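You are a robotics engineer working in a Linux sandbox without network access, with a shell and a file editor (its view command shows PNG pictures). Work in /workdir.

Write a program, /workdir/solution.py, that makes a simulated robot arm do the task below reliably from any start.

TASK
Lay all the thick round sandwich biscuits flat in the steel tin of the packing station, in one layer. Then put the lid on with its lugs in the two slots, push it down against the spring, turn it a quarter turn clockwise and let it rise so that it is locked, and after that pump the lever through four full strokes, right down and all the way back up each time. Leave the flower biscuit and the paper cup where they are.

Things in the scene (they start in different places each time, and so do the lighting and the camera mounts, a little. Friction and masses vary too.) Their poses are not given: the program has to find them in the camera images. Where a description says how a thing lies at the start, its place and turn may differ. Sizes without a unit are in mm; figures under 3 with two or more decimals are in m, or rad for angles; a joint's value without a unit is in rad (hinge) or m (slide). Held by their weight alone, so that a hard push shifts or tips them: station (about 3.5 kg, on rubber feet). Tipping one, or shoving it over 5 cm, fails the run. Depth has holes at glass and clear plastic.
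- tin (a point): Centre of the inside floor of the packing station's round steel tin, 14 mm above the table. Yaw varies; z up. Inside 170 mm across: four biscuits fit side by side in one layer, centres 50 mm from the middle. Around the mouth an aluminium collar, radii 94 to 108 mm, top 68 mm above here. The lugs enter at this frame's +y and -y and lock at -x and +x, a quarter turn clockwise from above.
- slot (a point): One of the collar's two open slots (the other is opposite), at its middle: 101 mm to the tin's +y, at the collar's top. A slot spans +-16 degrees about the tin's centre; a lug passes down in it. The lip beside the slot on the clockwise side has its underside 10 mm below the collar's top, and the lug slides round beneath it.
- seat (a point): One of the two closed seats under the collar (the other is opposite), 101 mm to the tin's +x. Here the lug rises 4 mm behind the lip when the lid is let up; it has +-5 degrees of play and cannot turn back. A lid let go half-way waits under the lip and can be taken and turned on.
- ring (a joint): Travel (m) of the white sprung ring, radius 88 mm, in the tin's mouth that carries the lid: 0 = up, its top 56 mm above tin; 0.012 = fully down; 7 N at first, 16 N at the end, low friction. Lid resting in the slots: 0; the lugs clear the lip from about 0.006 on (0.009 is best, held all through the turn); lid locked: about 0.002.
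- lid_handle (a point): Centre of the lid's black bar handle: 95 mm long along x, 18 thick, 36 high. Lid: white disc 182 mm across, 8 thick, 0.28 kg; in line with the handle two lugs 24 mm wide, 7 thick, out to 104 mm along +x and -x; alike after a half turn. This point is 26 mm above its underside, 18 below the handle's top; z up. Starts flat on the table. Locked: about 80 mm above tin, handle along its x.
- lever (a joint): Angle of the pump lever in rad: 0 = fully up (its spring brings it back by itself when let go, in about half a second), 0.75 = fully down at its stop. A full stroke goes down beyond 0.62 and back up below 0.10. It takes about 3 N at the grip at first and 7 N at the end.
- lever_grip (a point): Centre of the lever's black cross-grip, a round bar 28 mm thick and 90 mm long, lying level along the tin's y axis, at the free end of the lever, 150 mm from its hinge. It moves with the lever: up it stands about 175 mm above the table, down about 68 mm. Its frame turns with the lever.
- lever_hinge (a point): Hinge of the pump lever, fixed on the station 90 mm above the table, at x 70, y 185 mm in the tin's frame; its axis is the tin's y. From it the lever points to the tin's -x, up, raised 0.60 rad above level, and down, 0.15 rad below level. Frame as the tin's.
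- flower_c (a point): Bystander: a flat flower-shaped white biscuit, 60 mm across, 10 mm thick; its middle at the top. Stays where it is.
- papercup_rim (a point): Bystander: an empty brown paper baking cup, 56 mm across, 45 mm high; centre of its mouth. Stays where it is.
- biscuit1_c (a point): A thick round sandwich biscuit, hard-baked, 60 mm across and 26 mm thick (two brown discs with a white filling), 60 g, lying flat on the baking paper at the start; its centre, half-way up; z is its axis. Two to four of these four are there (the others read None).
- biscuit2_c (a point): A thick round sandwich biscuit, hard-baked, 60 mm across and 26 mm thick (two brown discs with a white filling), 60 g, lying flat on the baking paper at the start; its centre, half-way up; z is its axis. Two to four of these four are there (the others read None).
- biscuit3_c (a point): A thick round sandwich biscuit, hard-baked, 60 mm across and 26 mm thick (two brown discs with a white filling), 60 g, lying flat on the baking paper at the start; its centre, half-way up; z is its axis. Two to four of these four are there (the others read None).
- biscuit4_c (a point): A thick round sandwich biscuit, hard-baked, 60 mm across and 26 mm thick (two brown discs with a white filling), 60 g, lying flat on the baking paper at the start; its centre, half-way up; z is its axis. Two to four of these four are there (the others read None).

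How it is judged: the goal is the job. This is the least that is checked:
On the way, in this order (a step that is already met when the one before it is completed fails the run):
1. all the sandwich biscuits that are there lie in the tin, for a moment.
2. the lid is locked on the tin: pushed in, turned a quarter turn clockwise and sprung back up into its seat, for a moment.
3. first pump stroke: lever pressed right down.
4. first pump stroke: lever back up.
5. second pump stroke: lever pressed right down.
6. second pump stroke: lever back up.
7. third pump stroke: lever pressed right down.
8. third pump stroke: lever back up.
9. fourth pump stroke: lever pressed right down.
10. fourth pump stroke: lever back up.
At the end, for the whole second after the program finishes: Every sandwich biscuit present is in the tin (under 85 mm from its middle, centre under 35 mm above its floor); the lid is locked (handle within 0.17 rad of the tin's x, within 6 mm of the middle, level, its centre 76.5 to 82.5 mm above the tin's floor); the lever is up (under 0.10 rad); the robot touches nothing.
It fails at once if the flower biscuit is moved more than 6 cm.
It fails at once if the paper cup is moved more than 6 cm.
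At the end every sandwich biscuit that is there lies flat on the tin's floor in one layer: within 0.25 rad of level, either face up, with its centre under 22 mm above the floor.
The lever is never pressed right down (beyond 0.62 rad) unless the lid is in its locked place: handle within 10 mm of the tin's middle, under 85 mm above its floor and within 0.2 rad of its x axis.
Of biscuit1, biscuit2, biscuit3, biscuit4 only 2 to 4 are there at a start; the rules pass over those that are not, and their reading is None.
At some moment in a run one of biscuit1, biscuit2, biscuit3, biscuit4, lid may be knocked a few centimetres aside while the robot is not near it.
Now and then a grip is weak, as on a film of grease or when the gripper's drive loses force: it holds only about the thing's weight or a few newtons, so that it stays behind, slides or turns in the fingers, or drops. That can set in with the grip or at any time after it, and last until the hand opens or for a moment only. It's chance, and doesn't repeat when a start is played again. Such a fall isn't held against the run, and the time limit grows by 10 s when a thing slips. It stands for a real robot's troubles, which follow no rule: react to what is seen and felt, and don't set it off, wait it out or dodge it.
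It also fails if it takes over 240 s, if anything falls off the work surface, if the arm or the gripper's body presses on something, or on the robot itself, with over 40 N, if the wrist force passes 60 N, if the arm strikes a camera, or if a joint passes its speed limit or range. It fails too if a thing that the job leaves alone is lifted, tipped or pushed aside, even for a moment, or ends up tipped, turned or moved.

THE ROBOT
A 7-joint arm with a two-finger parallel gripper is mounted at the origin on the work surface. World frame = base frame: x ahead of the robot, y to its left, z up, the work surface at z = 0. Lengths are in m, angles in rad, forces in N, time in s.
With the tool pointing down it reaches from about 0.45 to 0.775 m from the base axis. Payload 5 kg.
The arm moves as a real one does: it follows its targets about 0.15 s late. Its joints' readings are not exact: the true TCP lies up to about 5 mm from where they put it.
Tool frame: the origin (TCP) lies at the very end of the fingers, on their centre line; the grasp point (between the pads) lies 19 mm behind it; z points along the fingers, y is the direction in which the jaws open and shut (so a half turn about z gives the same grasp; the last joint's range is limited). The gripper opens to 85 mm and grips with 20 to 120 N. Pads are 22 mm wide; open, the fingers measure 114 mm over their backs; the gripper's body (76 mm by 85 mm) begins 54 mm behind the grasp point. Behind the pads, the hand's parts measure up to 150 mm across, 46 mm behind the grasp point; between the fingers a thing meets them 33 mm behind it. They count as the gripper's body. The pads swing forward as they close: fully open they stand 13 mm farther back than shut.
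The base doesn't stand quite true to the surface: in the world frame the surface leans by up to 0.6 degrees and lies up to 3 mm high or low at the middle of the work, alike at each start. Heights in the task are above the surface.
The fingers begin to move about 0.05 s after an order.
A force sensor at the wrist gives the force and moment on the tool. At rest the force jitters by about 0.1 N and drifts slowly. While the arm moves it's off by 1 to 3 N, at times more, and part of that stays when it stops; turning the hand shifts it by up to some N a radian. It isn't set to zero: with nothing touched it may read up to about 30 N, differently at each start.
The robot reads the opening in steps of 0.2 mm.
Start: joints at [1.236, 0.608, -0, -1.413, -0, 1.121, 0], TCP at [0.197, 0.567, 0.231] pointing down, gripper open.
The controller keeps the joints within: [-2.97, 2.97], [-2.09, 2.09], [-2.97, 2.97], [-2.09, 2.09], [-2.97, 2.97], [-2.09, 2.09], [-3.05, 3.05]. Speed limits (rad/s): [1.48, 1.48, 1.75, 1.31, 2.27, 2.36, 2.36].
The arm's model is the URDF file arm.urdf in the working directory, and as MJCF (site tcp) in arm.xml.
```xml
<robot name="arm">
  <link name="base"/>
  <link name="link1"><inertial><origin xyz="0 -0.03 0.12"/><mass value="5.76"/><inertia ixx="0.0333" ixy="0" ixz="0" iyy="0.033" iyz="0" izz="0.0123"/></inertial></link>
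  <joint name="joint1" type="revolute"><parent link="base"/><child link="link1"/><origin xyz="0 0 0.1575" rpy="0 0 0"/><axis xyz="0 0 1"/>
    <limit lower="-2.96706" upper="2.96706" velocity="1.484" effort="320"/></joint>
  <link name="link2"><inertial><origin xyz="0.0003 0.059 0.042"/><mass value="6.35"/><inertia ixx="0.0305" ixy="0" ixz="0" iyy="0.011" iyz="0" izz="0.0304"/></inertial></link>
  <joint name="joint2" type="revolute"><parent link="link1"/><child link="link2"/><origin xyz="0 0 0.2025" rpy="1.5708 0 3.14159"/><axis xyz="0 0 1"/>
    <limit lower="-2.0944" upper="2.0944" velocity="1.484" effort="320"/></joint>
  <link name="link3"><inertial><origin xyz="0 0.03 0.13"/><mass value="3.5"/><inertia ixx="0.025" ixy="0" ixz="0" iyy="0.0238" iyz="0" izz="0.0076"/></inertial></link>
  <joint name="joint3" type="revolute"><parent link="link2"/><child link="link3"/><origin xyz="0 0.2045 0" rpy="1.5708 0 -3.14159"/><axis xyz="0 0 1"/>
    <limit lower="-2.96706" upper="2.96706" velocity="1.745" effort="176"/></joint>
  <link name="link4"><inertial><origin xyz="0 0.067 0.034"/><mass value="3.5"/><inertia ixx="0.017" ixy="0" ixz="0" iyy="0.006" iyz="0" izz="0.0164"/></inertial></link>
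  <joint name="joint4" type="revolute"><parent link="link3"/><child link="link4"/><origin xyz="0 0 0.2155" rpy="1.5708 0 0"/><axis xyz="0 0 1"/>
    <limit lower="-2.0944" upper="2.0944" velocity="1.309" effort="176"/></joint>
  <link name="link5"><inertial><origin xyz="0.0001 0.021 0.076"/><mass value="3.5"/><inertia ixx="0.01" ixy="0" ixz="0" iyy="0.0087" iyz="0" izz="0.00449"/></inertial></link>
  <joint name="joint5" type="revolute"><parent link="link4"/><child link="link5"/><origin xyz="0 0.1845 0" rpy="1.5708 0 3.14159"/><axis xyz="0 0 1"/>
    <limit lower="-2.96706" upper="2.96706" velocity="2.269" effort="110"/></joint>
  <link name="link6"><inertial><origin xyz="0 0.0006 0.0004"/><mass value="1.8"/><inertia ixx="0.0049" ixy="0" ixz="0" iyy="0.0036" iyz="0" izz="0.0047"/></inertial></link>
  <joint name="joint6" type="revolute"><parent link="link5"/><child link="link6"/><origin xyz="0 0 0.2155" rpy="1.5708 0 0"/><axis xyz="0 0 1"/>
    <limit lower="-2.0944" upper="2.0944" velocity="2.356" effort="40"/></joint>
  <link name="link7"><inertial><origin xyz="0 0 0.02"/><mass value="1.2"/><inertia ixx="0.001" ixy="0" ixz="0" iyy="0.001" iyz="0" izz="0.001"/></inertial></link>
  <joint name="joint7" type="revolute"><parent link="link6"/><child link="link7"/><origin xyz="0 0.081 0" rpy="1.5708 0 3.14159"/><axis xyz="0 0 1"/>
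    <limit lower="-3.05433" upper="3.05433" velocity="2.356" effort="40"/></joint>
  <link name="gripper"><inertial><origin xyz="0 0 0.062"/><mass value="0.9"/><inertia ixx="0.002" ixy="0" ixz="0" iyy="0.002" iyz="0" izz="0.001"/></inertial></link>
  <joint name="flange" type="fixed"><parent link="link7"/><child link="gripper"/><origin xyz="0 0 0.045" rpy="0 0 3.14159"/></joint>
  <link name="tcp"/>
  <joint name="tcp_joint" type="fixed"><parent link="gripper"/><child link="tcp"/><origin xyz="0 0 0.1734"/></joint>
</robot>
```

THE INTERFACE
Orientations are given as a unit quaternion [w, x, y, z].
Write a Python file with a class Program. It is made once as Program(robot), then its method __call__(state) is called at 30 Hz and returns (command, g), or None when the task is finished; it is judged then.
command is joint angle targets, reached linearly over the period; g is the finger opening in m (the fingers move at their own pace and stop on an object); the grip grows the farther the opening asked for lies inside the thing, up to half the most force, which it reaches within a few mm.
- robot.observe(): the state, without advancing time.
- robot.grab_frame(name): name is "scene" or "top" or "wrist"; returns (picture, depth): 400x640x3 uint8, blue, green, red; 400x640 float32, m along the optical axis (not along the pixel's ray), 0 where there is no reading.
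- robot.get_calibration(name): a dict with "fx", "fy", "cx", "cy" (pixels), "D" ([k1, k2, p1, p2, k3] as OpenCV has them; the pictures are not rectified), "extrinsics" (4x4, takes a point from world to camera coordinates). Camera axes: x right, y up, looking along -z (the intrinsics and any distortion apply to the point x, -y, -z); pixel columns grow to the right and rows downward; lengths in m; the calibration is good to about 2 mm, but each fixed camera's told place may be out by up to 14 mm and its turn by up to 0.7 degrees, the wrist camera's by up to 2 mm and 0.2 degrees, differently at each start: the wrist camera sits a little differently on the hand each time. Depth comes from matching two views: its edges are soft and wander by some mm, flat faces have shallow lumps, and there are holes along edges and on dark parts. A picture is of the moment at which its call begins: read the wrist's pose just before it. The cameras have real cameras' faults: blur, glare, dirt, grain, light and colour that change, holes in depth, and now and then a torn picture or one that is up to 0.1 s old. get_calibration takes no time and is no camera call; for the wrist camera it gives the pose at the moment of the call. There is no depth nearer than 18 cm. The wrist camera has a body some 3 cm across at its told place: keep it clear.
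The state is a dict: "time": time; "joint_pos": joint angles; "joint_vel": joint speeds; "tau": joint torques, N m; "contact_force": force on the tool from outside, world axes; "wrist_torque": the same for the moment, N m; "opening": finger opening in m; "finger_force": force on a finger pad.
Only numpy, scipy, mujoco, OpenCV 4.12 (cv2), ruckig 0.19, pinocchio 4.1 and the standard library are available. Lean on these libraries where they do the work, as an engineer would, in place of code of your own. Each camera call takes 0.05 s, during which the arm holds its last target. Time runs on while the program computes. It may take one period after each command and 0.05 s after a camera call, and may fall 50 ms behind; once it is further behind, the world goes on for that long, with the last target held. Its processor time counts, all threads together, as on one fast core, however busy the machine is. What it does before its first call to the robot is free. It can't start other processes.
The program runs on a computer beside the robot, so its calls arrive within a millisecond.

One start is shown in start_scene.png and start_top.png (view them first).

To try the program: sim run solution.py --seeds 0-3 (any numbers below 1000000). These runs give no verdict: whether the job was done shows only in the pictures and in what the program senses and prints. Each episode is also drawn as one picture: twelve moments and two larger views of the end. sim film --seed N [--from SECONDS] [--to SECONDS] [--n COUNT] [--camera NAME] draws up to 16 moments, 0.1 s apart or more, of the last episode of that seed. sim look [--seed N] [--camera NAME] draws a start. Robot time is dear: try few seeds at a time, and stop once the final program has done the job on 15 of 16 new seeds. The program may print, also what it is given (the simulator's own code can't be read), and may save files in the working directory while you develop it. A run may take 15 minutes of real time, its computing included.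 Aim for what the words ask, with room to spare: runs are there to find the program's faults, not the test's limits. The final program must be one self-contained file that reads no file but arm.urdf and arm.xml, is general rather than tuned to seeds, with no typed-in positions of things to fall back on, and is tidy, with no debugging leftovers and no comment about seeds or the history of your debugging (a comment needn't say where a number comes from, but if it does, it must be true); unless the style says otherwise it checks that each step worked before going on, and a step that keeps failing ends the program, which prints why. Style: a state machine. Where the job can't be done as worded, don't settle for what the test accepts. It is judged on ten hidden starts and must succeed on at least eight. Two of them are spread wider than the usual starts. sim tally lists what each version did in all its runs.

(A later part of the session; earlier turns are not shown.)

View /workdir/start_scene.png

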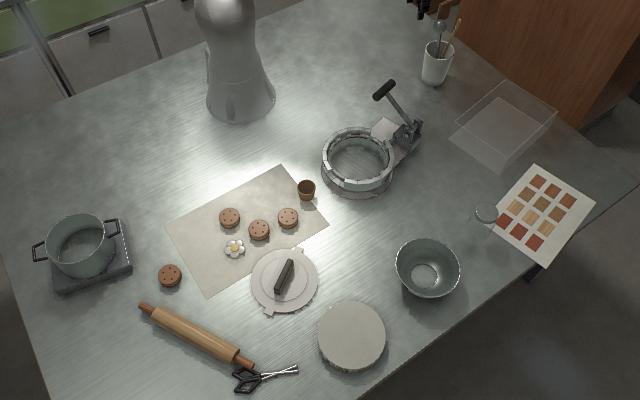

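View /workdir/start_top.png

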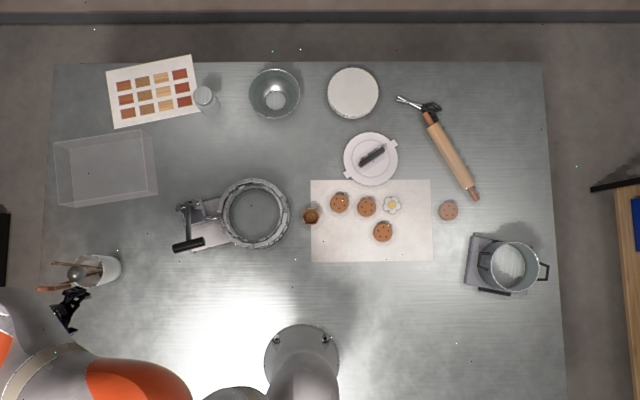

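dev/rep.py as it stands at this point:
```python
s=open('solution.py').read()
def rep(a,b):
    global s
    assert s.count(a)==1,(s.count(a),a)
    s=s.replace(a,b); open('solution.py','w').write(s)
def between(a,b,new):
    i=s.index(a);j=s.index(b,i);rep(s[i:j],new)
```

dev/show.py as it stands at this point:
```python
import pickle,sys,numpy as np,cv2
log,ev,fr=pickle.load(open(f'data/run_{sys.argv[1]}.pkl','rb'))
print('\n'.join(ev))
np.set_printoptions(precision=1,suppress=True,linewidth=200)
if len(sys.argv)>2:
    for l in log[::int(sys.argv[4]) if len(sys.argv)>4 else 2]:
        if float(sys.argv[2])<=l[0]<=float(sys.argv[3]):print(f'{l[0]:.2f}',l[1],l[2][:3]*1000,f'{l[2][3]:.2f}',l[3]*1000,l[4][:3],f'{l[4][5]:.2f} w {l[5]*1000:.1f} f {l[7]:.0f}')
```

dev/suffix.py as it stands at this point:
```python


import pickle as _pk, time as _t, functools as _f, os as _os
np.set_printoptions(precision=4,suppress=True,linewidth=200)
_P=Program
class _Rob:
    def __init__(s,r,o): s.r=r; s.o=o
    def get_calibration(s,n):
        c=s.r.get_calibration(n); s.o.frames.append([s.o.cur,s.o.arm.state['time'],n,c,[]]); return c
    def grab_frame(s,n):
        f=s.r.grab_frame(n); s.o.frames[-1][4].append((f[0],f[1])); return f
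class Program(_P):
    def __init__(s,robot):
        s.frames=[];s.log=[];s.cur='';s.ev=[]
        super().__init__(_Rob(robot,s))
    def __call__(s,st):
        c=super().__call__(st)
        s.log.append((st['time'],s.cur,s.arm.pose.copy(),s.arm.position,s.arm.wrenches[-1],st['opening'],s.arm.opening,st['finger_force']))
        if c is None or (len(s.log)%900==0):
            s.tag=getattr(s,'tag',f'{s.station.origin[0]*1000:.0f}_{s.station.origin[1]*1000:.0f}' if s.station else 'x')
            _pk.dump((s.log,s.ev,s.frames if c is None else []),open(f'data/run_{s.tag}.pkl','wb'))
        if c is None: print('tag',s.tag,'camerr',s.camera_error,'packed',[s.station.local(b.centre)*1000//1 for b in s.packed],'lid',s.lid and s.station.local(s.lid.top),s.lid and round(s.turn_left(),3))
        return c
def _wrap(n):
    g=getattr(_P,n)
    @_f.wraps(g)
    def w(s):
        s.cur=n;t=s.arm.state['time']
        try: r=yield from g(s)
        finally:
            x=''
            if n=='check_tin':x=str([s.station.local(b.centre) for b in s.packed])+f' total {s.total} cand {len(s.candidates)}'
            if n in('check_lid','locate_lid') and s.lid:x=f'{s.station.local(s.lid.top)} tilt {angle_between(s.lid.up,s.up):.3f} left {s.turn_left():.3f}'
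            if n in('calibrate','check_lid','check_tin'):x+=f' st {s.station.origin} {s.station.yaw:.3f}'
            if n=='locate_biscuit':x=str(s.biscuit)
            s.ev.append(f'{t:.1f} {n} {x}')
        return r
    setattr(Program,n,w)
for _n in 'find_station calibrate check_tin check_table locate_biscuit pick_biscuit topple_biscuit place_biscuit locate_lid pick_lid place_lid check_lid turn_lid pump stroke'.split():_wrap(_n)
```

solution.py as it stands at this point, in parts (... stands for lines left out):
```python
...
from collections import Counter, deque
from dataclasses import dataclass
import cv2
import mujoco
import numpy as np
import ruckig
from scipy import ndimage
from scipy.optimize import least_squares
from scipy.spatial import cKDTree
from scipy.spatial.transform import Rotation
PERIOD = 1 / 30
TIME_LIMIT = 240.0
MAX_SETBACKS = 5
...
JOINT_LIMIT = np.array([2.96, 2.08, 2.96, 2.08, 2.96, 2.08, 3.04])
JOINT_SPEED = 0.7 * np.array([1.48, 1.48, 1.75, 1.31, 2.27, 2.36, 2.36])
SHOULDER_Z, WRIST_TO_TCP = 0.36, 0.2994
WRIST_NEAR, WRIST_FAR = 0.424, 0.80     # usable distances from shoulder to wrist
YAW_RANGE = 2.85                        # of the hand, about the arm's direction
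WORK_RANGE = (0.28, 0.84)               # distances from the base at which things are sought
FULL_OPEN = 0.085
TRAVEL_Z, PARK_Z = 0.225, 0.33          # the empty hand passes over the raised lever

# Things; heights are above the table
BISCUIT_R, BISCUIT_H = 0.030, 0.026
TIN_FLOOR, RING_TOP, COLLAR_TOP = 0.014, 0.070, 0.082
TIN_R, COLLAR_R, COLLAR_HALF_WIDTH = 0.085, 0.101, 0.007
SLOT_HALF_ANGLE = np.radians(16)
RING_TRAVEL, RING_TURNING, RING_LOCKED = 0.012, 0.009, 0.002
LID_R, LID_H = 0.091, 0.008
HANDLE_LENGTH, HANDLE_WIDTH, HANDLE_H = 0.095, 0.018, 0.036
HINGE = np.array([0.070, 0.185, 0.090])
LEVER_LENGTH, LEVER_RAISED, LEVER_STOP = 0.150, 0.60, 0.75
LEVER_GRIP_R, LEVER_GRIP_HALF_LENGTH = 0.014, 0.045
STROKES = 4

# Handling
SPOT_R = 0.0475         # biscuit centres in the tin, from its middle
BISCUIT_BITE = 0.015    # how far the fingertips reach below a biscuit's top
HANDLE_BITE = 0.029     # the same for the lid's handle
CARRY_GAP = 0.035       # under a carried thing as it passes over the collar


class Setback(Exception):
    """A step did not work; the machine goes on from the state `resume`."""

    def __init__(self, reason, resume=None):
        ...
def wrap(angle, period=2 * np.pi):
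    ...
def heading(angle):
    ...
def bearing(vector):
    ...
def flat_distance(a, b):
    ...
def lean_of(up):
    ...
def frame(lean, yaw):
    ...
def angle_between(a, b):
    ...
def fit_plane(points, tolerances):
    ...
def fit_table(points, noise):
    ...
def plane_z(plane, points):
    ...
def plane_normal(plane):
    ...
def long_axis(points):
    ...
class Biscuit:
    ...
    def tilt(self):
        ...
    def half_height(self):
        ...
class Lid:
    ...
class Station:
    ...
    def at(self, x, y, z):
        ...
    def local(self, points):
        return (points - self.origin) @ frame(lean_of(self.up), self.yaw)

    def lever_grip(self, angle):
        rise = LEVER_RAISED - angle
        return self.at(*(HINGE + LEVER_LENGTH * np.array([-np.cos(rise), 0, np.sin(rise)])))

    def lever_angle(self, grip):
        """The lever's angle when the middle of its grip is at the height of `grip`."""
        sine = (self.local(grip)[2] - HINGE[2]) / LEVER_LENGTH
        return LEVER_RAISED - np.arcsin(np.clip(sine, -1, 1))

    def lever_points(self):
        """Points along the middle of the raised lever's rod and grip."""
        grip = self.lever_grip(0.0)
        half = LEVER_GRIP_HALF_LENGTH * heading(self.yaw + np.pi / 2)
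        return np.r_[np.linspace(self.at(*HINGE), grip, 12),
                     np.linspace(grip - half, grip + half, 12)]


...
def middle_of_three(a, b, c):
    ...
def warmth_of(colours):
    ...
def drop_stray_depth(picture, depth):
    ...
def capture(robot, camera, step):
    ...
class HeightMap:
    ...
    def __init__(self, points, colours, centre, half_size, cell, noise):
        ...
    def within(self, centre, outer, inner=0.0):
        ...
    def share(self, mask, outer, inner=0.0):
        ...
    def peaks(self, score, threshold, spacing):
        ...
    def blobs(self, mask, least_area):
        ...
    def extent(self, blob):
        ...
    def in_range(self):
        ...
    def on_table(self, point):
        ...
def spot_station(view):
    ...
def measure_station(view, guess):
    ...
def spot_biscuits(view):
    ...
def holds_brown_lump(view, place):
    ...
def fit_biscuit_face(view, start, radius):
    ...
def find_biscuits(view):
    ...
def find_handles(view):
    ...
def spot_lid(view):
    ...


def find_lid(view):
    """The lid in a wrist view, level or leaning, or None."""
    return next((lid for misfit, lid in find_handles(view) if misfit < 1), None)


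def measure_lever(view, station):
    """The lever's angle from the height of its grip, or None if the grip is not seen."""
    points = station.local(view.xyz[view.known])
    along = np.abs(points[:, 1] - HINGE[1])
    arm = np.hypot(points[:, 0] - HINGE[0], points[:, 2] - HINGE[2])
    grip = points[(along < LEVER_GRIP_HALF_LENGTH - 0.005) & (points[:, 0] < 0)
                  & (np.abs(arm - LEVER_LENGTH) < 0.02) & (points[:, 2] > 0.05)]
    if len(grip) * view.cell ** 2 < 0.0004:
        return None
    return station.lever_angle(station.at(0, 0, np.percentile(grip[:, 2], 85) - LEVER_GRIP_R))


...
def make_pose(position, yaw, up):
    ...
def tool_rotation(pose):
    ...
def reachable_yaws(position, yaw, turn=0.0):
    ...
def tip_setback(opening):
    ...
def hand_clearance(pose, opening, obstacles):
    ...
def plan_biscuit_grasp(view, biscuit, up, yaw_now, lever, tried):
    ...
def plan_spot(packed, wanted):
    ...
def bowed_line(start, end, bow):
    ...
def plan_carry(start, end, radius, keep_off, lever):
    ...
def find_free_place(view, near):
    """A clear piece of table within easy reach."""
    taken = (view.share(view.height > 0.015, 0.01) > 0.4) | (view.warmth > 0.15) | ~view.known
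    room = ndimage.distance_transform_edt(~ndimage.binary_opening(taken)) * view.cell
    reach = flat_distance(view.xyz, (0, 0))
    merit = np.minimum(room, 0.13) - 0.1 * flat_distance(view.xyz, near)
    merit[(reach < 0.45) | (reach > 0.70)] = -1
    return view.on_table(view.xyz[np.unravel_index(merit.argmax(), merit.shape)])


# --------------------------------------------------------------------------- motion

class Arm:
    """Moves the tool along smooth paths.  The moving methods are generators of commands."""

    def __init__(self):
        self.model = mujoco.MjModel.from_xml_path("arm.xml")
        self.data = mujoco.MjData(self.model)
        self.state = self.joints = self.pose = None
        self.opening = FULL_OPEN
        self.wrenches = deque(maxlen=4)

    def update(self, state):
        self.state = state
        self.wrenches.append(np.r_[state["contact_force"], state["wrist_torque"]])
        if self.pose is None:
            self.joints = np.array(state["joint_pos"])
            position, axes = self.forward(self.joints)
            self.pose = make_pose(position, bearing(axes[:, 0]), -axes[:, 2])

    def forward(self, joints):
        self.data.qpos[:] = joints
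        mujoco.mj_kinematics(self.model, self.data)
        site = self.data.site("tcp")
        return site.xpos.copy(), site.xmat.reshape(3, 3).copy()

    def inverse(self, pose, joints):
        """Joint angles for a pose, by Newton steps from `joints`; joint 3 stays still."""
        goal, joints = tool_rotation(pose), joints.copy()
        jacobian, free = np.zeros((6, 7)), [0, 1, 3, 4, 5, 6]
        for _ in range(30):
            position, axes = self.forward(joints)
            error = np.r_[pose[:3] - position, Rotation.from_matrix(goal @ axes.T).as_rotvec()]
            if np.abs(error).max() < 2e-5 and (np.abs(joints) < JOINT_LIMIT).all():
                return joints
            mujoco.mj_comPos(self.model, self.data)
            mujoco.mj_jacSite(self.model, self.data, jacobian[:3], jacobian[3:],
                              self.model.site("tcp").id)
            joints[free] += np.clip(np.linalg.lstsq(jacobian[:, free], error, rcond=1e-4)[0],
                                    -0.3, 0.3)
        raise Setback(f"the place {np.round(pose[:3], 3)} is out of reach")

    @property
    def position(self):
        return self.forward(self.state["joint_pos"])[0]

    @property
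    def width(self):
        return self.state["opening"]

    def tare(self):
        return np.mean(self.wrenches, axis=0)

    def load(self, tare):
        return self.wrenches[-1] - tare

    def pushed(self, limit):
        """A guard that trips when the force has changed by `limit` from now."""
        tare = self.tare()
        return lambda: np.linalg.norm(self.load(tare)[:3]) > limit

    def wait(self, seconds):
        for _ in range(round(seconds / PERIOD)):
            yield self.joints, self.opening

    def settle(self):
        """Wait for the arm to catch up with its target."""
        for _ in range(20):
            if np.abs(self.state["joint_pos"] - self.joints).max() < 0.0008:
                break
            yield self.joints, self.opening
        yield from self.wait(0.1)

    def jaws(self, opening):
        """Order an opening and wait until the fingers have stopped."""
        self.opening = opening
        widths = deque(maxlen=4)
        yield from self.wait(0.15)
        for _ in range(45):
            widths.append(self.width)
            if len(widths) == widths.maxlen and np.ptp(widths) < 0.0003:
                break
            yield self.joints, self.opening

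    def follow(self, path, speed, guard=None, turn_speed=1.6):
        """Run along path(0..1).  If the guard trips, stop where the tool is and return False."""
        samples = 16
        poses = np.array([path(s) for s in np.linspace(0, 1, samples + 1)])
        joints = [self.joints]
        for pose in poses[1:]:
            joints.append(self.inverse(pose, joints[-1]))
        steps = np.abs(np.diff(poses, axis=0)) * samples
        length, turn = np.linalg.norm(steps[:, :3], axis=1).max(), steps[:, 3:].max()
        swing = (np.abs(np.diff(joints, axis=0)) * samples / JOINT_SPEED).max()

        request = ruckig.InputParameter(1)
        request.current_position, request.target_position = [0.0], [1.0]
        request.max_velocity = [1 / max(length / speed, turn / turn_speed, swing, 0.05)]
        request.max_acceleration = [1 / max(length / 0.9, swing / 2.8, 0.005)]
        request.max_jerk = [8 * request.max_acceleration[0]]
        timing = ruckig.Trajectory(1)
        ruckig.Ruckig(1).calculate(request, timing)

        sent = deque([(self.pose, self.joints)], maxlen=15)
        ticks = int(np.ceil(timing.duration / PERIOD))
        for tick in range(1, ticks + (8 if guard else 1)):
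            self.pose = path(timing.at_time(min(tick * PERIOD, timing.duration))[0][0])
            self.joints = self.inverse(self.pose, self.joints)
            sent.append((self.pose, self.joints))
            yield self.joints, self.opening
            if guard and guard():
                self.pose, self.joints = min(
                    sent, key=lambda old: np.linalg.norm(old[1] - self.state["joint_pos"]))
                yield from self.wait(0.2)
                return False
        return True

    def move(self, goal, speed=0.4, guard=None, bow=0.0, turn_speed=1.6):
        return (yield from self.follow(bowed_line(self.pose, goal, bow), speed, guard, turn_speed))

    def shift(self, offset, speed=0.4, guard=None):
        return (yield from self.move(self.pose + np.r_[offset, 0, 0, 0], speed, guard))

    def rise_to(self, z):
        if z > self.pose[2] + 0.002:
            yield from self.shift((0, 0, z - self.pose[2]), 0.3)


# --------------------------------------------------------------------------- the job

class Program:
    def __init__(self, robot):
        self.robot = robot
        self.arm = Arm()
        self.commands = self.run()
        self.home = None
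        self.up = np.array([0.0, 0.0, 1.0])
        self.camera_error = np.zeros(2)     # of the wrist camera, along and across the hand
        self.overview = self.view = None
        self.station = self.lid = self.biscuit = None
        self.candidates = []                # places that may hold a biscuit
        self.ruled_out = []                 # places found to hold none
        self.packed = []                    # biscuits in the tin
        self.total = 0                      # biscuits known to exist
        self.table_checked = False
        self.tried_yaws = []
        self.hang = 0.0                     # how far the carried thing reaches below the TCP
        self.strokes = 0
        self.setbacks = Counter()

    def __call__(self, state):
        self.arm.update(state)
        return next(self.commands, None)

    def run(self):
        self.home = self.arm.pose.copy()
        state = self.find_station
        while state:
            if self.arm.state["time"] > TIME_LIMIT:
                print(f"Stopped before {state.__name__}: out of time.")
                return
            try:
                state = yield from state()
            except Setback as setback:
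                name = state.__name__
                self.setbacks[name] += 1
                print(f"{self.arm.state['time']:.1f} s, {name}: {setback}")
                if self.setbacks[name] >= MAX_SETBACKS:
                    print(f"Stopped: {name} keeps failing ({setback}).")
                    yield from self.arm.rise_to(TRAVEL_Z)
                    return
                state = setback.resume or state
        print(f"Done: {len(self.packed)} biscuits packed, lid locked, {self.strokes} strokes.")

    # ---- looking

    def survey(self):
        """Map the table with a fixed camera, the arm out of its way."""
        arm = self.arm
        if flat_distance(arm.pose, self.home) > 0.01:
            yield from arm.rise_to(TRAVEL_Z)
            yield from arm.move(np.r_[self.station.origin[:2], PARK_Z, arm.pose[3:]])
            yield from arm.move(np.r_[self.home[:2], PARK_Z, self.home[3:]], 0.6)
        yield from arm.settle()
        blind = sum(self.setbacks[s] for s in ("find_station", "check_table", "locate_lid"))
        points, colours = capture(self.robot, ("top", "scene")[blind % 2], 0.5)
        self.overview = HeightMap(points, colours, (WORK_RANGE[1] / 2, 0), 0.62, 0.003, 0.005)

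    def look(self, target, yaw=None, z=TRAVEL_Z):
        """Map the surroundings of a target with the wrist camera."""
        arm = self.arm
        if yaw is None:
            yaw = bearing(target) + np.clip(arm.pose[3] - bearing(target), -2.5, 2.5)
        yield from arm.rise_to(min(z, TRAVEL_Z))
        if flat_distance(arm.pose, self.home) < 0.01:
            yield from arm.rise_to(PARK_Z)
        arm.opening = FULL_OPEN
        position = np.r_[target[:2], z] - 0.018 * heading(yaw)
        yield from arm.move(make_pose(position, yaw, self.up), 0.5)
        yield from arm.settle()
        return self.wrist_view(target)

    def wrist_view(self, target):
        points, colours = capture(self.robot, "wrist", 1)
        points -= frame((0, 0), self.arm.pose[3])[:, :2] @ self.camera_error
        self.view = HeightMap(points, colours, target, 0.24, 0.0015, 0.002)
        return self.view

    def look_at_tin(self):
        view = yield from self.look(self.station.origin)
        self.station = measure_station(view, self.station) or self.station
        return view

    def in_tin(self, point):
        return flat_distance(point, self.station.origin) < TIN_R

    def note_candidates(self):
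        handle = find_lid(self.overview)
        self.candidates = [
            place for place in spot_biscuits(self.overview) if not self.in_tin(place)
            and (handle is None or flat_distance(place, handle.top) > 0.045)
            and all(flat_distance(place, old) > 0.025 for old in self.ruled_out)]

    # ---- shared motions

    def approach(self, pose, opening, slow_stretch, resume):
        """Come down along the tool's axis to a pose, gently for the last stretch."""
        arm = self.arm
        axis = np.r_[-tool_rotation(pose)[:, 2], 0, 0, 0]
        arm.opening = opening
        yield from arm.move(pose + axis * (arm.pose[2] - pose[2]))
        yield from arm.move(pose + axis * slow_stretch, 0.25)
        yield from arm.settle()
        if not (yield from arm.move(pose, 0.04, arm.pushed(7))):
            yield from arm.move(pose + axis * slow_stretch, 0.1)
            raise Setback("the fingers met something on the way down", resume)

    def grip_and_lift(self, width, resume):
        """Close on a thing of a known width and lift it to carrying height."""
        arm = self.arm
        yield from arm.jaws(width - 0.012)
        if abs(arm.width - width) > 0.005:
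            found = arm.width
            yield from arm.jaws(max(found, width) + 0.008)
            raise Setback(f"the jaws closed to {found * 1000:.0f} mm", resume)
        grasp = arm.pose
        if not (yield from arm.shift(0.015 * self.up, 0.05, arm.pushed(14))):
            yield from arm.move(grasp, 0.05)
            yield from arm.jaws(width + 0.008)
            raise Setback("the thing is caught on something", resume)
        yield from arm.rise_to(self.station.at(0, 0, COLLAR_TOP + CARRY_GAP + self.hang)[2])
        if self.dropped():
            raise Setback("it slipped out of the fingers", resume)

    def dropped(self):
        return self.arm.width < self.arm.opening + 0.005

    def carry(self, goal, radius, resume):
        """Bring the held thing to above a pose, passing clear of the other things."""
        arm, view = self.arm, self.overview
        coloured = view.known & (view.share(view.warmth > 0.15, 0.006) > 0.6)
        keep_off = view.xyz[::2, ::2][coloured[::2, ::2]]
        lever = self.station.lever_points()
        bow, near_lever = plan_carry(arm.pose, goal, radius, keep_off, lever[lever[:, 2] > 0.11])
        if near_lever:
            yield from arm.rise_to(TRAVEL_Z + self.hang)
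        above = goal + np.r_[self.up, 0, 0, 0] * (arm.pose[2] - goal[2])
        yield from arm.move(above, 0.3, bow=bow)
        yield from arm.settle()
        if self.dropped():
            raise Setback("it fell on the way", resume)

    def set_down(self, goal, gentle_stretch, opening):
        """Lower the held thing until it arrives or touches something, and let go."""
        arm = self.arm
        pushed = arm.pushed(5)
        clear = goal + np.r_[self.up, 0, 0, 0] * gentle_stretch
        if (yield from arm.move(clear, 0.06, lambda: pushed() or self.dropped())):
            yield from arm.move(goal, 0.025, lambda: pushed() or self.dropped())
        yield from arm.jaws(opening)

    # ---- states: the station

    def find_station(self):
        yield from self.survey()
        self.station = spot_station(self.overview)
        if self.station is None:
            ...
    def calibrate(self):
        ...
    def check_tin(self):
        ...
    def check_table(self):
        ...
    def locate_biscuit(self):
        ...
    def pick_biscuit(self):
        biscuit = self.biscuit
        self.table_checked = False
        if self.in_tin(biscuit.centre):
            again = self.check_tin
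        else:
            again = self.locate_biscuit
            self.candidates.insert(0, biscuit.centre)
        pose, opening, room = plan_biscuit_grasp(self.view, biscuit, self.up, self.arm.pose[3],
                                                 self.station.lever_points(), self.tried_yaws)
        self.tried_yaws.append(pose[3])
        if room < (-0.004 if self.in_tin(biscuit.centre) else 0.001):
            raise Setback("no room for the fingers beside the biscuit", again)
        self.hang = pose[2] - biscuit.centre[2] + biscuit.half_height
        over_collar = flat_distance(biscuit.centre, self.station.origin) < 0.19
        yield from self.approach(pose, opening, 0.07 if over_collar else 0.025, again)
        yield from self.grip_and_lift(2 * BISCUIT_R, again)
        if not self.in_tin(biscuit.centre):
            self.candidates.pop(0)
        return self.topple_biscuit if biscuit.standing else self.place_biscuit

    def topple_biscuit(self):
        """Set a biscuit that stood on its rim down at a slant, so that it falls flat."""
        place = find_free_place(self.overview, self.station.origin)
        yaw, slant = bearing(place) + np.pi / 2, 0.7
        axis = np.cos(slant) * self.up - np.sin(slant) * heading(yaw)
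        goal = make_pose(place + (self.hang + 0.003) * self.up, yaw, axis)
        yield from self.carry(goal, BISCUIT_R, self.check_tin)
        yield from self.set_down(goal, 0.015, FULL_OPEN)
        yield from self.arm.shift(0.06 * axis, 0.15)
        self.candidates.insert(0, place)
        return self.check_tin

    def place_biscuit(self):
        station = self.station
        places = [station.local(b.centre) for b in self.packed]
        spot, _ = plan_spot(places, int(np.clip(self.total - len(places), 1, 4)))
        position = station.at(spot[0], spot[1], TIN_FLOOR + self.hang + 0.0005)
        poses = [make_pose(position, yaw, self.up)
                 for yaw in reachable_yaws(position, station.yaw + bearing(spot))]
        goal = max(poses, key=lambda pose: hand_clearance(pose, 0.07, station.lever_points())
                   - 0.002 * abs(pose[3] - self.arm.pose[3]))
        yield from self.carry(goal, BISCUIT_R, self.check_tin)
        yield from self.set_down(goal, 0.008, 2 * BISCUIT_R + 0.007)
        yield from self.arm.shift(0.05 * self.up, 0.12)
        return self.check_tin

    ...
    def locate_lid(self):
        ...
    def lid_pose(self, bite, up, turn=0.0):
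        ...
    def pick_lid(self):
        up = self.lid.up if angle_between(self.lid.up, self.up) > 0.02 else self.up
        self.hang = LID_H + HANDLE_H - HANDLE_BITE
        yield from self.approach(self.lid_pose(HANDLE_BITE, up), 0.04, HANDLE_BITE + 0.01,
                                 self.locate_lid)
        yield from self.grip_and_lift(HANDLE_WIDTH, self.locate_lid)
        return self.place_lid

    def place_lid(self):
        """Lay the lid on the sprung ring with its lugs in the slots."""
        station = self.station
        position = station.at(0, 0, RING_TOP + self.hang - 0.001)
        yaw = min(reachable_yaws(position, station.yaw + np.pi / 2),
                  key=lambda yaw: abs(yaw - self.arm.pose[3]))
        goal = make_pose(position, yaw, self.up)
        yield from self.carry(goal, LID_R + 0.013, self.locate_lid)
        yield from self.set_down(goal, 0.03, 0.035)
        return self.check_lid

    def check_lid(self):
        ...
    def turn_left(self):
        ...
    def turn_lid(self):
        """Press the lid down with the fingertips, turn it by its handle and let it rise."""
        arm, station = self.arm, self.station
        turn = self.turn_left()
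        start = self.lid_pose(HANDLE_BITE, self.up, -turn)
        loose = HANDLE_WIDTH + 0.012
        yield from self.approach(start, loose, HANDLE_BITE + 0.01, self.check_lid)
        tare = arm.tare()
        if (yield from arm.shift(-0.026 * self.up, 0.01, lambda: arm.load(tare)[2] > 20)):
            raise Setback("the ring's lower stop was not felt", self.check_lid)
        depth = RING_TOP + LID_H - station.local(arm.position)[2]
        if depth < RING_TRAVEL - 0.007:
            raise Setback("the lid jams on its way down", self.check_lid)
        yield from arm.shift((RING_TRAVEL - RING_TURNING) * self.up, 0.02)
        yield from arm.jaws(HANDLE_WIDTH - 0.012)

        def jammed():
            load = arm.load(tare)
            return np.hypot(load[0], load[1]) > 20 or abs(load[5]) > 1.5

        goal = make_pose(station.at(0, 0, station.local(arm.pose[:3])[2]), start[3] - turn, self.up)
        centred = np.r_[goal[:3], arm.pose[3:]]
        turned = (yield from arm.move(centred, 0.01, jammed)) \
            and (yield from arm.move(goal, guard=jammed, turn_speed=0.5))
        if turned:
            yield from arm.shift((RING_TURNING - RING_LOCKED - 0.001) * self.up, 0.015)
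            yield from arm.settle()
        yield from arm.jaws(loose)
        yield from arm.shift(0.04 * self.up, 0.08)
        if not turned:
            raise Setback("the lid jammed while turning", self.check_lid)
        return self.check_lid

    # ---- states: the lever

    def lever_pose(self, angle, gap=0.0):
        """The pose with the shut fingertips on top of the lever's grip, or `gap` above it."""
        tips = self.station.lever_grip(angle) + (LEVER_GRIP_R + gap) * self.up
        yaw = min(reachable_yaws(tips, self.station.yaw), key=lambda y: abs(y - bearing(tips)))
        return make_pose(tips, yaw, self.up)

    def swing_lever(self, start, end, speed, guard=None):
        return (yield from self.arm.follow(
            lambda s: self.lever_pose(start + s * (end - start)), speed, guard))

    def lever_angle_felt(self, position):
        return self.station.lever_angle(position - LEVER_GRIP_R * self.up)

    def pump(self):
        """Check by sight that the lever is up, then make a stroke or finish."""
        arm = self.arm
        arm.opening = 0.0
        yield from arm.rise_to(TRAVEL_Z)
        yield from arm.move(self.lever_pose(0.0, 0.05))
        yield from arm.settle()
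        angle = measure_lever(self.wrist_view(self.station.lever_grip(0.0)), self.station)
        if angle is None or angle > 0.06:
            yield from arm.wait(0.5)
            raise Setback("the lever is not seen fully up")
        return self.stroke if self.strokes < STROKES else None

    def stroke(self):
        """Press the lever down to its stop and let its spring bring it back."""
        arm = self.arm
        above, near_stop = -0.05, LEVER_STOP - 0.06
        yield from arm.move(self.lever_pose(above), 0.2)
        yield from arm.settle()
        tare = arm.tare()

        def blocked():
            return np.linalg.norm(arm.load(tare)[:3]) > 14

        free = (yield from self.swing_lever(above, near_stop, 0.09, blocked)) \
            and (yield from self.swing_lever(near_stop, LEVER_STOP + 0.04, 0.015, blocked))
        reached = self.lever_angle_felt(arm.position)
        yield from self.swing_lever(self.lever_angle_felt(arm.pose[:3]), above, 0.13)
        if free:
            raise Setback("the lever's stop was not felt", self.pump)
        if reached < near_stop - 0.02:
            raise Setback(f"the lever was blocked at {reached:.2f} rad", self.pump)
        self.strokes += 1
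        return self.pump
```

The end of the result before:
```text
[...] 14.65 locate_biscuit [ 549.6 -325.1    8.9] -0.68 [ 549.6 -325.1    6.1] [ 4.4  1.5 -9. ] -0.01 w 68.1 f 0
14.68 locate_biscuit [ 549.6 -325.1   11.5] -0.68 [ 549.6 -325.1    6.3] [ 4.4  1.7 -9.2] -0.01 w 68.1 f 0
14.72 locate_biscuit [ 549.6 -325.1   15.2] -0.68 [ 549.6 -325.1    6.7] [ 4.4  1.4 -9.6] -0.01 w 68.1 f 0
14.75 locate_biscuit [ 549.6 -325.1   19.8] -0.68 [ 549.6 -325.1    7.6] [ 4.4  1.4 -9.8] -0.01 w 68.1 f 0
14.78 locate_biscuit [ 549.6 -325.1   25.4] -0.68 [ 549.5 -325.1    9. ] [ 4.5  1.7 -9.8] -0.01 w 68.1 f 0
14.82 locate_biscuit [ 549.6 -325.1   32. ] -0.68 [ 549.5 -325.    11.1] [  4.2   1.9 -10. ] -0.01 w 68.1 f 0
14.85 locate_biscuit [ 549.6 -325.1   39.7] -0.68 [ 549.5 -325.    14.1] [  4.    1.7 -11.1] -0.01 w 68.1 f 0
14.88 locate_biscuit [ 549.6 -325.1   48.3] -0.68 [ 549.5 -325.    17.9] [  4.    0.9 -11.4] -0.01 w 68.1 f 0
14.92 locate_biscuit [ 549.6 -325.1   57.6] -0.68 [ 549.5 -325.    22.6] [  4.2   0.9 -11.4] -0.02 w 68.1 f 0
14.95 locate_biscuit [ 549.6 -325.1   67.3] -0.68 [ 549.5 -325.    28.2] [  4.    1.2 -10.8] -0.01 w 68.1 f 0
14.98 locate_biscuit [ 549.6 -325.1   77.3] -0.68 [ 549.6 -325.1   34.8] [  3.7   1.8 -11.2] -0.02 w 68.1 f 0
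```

```bash
cd /workdir; cat > dev/e.py <<'E'
import pickle,numpy as np
from scipy.optimize import least_squares
log,ev,fr=pickle.load(open('data/run_513_119.pkl','rb'))
L=[l for l in log if 10.2<l[0]<13.3];c=np.array([l[2][2] for l in L]);a=np.array([l[3][2] for l in L])
def sim(p,c,x0):
    t=np.arange(0,len(c)/30,.001);u=np.interp(t-p[0],np.arange(1,len(c)+1)/30,c);x=x0;v=0;o=[]
    for k in u:v+=.001*(p[1]**2*(k-x)-2*p[2]*p[1]*v);x+=.001*v;o.append(x)
    return np.array(o)
f=least_squares(lambda p:np.interp(np.arange(len(c))/30,np.arange(0,len(c)/30,.001),sim(p,c,a[0]))-a,[.03,20,1]);print(f.x,np.abs(f.fun).max())
for v in(10,15,25,35,50):
  r=[]
  for back in(0,3,6,9):
    c=np.arange(40)/30*v;x=sim(f.x,c,0);xa=x[int(30/30*1000)]
    c[30:]=xa-back/30*v;y=sim(f.x,c,0);r.append(round(6+28*(y.max()-xa+v/60)))
  print(v,r)
E
python dev/e.py
```

```text
[ 0.02053039 18.33912183  1.06754336] 7.044524398458485e-05
10 [24, 22, 21, 20]
15 [33, 30, 29, 28]
25 [51, 46, 44, 42]
35 [69, 62, 59, 56]
50 [96, 86, 81, 78]
```

```bash
cd /workdir; cat > dev/p3.py <<'E'
from rep import *
rep('''TRAVEL_Z, PARK_Z''','''WARY_SPEED, TOUCH_SPEED = 0.02, 0.009   # where contact is possible, and where it is sought
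TRAVEL_Z, PARK_Z''')
rep('''    def follow(self''','''    def squeeze(self, width):
        """Close on a thing slowly: the pads swing forward and would drive it into its support."""
        for self.opening in np.arange(width + 0.006, width - SQUEEZE, -0.0008):
            yield self.joints, self.opening
        yield from self.jaws(width - SQUEEZE)

    def follow(self''')
rep('''CARRY_GAP =''','''SQUEEZE = 0.009         # how far inside a held thing the jaws are ordered
CARRY_GAP =''')
rep('''If the guard trips, stop where the tool is and return False."""''','''If the guard trips, note where, ease off and return False."""''')
rep('''                self.pose, self.joints = min(
                    sent, key=lambda old: np.linalg.norm(old[1] - self.state["joint_pos"]))
''','''                self.stopped_at = self.position
                lags = [np.linalg.norm(old - self.state["joint_pos"]) for _, old in sent]
                self.pose, self.joints = sent[max(np.argmin(lags) - 2, 0)]
''')
rep("self.state = self.joints = self.pose = None","self.state = self.joints = self.pose = self.stopped_at = None")
rep("arm.move(pose, 0.04, arm.pushed(7))","arm.move(pose, WARY_SPEED, arm.pushed(5))")
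rep('''        yield from arm.jaws(width - 0.012)
        if abs''','''        tare = arm.tare()
        yield from arm.squeeze(width)
        if abs''')
rep("arm.shift(0.015 * self.up, 0.05, arm.pushed(14))","arm.shift(0.008 * self.up, WARY_SPEED, lambda: arm.load(tare)[2] < -12)")
rep("yield from arm.move(grasp, 0.05)","yield from arm.move(grasp, WARY_SPEED)")
rep("self.arm.opening + 0.005","self.arm.opening + 0.002")
between("    def set_down(","    # ---- states: the station",'''    def set_down(self, goal, opening):
        """Lower the held thing until it arrives or touches something, and let go."""
        arm = self.arm
        pushed = arm.pushed(5)
        yield from arm.move(goal + 0.038 * np.r_[self.up, 0, 0, 0], 0.12)
        yield from arm.settle()
        yield from arm.move(goal, WARY_SPEED, lambda: pushed() or self.dropped())
        yield from arm.jaws(opening)

''')
rep("goal, 0.015, FULL","goal, FULL");rep("goal, 0.008, 2","goal, 2");rep("goal, 0.03, 0.035","goal, 0.035")
rep('''        over_collar = flat_distance(biscuit.centre, self.station.origin) < 0.19
        yield from self.approach(pose, opening, 0.07 if over_collar else 0.025, again)
''','''        roomy = room > 0.008 and biscuit.tilt < 0.2
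        yield from self.approach(pose, opening, 0.02 if roomy else 0.06, again)
''')
rep("HANDLE_BITE + 0.01,\n","HANDLE_BITE + 0.005,\n");rep("HANDLE_BITE + 0.01, s","HANDLE_BITE + 0.005, s")
between("        if (yield from arm.shift(-0.026","        def jammed",'''        if (yield from arm.shift(-0.026 * self.up, TOUCH_SPEED, lambda: arm.load(tare)[2] > 18)):
            raise Setback("the ring's lower stop was not felt", self.check_lid)
        if RING_TOP + LID_H - station.local(arm.stopped_at)[2] < RING_TRAVEL - 0.007:
            raise Setback("the lid jams on its way down", self.check_lid)
        pressed = arm.stopped_at + (RING_TRAVEL - RING_TURNING) * self.up
        yield from arm.move(np.r_[pressed, arm.pose[3:]], WARY_SPEED)
        yield from arm.squeeze(HANDLE_WIDTH)

''')
rep("arm.move(centred, 0.01, jammed)","arm.move(centred, TOUCH_SPEED, jammed)")
rep("* self.up, 0.015)","* self.up, WARY_SPEED)")
rep("LEVER_STOP + 0.04, 0.015, blocked","LEVER_STOP + 0.04, TOUCH_SPEED, blocked")
rep("[:3]) > 14","[:3]) > 13")
rep("        reached = self.lever_angle_felt(arm.position)\n","")
rep("        if reached < near","        reached = self.lever_angle_felt(arm.stopped_at)\n        if reached < near")
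E
python dev/p3.py; cat solution.py dev/suffix.py > dev/dbg.py; time sim run dev/dbg.py --seeds 0-0;  python dev/show.py 513_119
```

```text
seed 0: stopped at 128.92 s: the program stopped with an error, or used up its computing time (128.92 s, 1.43 s of it while the program computed)
  peaks (forces smoothed over 0.04 s; joint_speed as a share of its limit): {'wrist_N': 33.37, 'joint_speed': 0.69}
  printed:
    Traceback (most recent call last):
      File "/workdir/dev/dbg.py", line 1183, in __call__
        _pk.dump((s.log,s.ev,s.frames if c is None else []),open(f'data/run_{s.tag}.pkl','wb'))
        ~~~~~~~~^^^^^^^^^^^^^^^^^^^^^^^^^^^^^^^^^^^^^^^^^^^^^^^^^^^^^^^^^^^^^^^^^^^^^^^^^^^^^^^
    OSError: [Errno 27] File too large
    114.7 s, stroke: the lever was blocked at 0.08 rad
    118.1 s, stroke: the lever was blocked at 0.08 rad
    121.5 s, stroke: the lever was blocked at 0.08 rad
    125.0 s, stroke: the lever was blocked at 0.08 rad
    128.4 s, stroke: the lever was blocked at 0.08 rad
    Stopped: stroke keeps failing (the lever was blocked at 0.08 rad).
seed 0 drawn, picture: /workdir/pics/film_12_0.png
1 run
0.0 find_station 
0.1 calibrate  st [0.5133 0.1192 0.0043] -0.279
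7.0 check_tin [] total 0 cand 5 st [0.5133 0.119  0.0042] -0.279
7.8 locate_biscuit Biscuit(centre=array([ 0.5497, -0.3252,  0.0133]), axis=array([ 0.0054, -0.0081,  1.    ]), standing=False)
10.0 pick_biscuit 
14.6 locate_biscuit Biscuit(centre=array([ 0.5505, -0.3244,  0.0133]), axis=array([-0.0072, -0.013 ,  0.9999]), standing=False)
16.7 pick_biscuit 
21.4 locate_biscuit Biscuit(centre=array([ 0.5511, -0.3237,  0.0133]), axis=array([-0.0116, -0.0177,  0.9998]), standing=False)
23.8 pick_biscuit 
28.9 locate_biscuit Biscuit(centre=array([ 0.5499, -0.3223,  0.0133]), axis=array([ 0.0001, -0.01  ,  1.    ]), standing=False)
31.8 pick_biscuit 
36.7 locate_biscuit Biscuit(centre=array([ 0.5502, -0.3229,  0.0133]), axis=array([ 0.008 , -0.0104,  0.9999]), standing=False)
39.3 pick_biscuit 

real	3m6.434s
user	0m0.035s
sys	0m0.023s
```

View /workdir/pics/film_12_0.png

```bash
cd /workdir; ls -la data; wc -l solution.py; sim film --seed 0 --from 112.5 --to 115 --n 8
```

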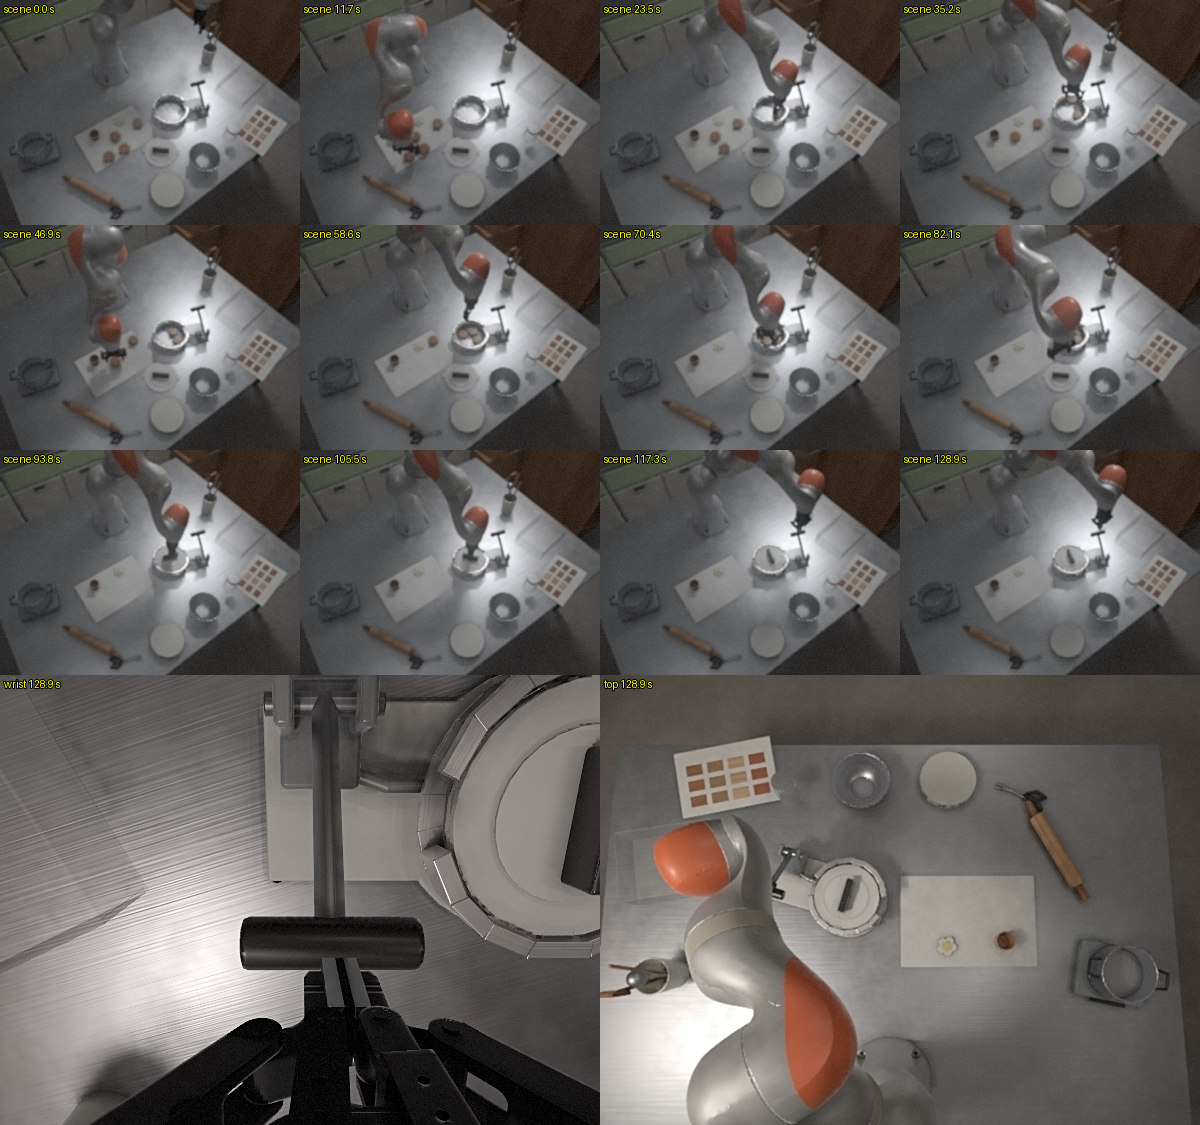

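```text
total 302500
drwxr-xr-x 2 agent agent     4096 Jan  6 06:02 .
drwxr-xr-x 5 agent agent     4096 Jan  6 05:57 ..
-rw-r--r-- 1 agent agent 48722816 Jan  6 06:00 run_513_119.pkl
-rw-r--r-- 1 agent agent 67108864 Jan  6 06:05 run_514_119.pkl
-rw-r--r-- 1 agent agent 16132151 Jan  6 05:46 start_1799214388.529.pkl
-rw-r--r-- 1 agent agent 16132151 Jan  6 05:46 start_1799214413.075.pkl
-rw-r--r-- 1 agent agent 16132151 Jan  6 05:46 start_1799214413.111.pkl
-rw-r--r-- 1 agent agent 16132151 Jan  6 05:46 start_1799214413.207.pkl
-rw-r--r-- 1 agent agent 16132151 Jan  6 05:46 start_1799214413.239.pkl
-rw-r--r-- 1 agent agent 16132151 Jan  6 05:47 start_1799214423.978.pkl
-rw-r--r-- 1 agent agent 16132151 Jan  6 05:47 start_1799214424.018.pkl
-rw-r--r-- 1 agent agent 16132151 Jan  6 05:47 start_1799214424.136.pkl
-rw-r--r-- 1 agent agent 16132151 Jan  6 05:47 start_1799214424.825.pkl
-rw-r--r-- 1 agent agent 48709482 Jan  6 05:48 wrist0.pkl
1162 solution.py
picture: /workdir/pics/part_0_0.png
```

```bash
cd /workdir; rm data/run_*; grep -c '^def \|    def ' solution.py; grep '^def \|    def ' solution.py | sort | uniq -d; cat > dev/p4.py <<'E'
from rep import *
between("    def lever_pose(","    def pump(",'''    def lever_pose(self, angle, gap=0.0):
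        """The pose with the shut fingertips on the lever's grip, or `gap` off it.

        The tool leans with the lever and rolls over the grip; sliding on it would bind."""
        station = self.station
        lean = 0.55 * (LEVER_STOP - angle)
        along = station.at(np.cos(lean), 0, -np.sin(lean)) - station.origin
        axis = station.at(np.sin(lean), 0, np.cos(lean)) - station.origin
        roll = 0.6 * LEVER_GRIP_R * (LEVER_STOP / 2 - angle)
        tips = station.lever_grip(angle) + (LEVER_GRIP_R + gap) * axis + roll * along
        yaw = min(reachable_yaws(tips, station.yaw), key=lambda y: abs(y - bearing(tips)))
        return make_pose(tips, yaw, axis)

    def swing_lever(self, start, end, speed, guard=None):
        return (yield from self.arm.follow(
            lambda s: self.lever_pose(start + s * (end - start)), speed, guard))

    def lever_angle_at(self, tips):
        return min(np.arange(-0.1, 0.85, 0.005),
                   key=lambda angle: np.linalg.norm(self.lever_pose(angle)[:3] - tips))

''')
rep("self.lever_angle_felt(arm.pose[:3])","self.lever_angle_at(arm.pose[:3])")
rep("self.lever_angle_felt(arm.stopped_at)","self.lever_angle_at(arm.stopped_at)")
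rep("min(np.arange(-0.1, 0.85, 0.005)","min(np.arange(-0.1, 0.85, 0.01)")
rep("measure_lever(self.wrist_view(self.station.lever_grip(0.0)), self.station)","measure_lever(self.wrist_points()[0], self.station)")
between("        return self.wrist_view(target)","    def look_at_tin",'''        self.view = HeightMap(*self.wrist_points(), target, 0.24, 0.0015, 0.002)
        return self.view

    def wrist_points(self):
        points, colours = capture(self.robot, "wrist", 1)
        return points - frame((0, 0), self.arm.pose[3])[:, :2] @ self.camera_error, colours

''')
between("def measure_lever(","# ------",'''def measure_lever(points, station):
    """The lever's angle from the height of its grip, or None if the grip is not seen."""
    x, y, z = (station.local(points) - HINGE).T
    on_grip = (np.abs(y) < LEVER_GRIP_HALF_LENGTH) & (x < -0.08) & (z > -0.04) \\
        & (np.abs(np.hypot(x, z) - LEVER_LENGTH) < 0.02)
    if on_grip.sum() < 500:
        return None
    middle = np.percentile(z[on_grip], 95) - LEVER_GRIP_R
    return LEVER_RAISED - np.arcsin(np.clip(middle / LEVER_LENGTH, -1, 1))


''')
between("    def lever_angle(self","    def lever_points","")
rep("self.lever_pose(0.0, 0.05)","self.lever_pose(0.0, 0.055)")
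E
python dev/p4.py
python - <<'E'
s=open('dev/suffix.py').read()
s=s.replace("s.o.frames[-1][4].append((f[0],f[1])); return f","""F=s.o.frames[-1];F[4].append(f)
        if len(F[4])==3:
            a,b=zip(*F[4]);F[4]=(cv2.imencode('.jpg',middle_of_three(*a),[1,97])[1],(middle_of_three(*b)*2e4).clip(0,65535).astype('u2'))
        return f""")
s=s.replace("f'{s.station.origin[0]*1000:.0f}_{s.station.origin[1]*1000:.0f}' if s.station else 'x'","f'{abs(s.log[0][4][0]*s.log[0][4][2]*100):.0f}'")
s=s.replace("            s.ev.append(","            if n=='stroke':x=f'reached {s.lever_angle_at(s.arm.stopped_at):.2f}'\n            s.ev.append(")
s+='''
_ml=measure_lever
_angles=[]
def measure_lever(p,st):
    a=_ml(p,st);_angles.append(a and round(float(a),3));return a
'''
s=s.replace("print('tag',s.tag,","print('tag',s.tag,'lever',_angles,[e.split()[-1] for e in s.ev if 'stroke' in e],")
s=s.replace("[s.station.local(b.centre)*1000//1 for b in s.packed]","[(int(np.hypot(*s.station.local(b.centre)[:2])*1000),int(s.station.local(b.centre)[2]*1000)) for b in s.packed]")
open('dev/suffix.py','w').write(s)
E
cat solution.py dev/suffix.py > dev/dbg.py; time sim run dev/dbg.py --seeds 1-2
```

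```text
105
seed 1: ran (116.22 s, 0.9 s of it while the program computed)
  peaks (forces smoothed over 0.04 s; joint_speed as a share of its limit): {'wrist_N': 32.19, 'joint_speed': 0.7}
  printed:
    Done: 2 biscuits packed, lid locked, 4 strokes.
    tag 180 lever [-0.004, -0.004, -0.004, -0.004, -0.005] ['0.76', '0.76', '0.76', '0.76'] camerr [-0.0015  0.0018] packed [(48, 27), (50, 26)] lid [-0.0011  0.0005  0.1124] 0.003
seed 2: ran (129.34 s, 1.43 s of it while the program computed)
  peaks (forces smoothed over 0.04 s; joint_speed as a share of its limit): {'wrist_N': 32.03, 'joint_speed': 0.69}
  printed:
    Done: 3 biscuits packed, lid locked, 4 strokes.
    tag 158 lever [-0.016, -0.016, -0.016, -0.016, -0.016] ['0.74', '0.74', '0.74', '0.74'] camerr [-0.0024 -0.0003] packed [(47, 26), (47, 26), (47, 26)] lid [-0.0017  0.0008  0.1125] 0.004
seed 1 drawn, picture: /workdir/pics/film_14_1.png
seed 2 drawn, picture: /workdir/pics/film_14_2.png
2 run

real	2m54.820s
user	0m0.042s
sys	0m0.008s
```

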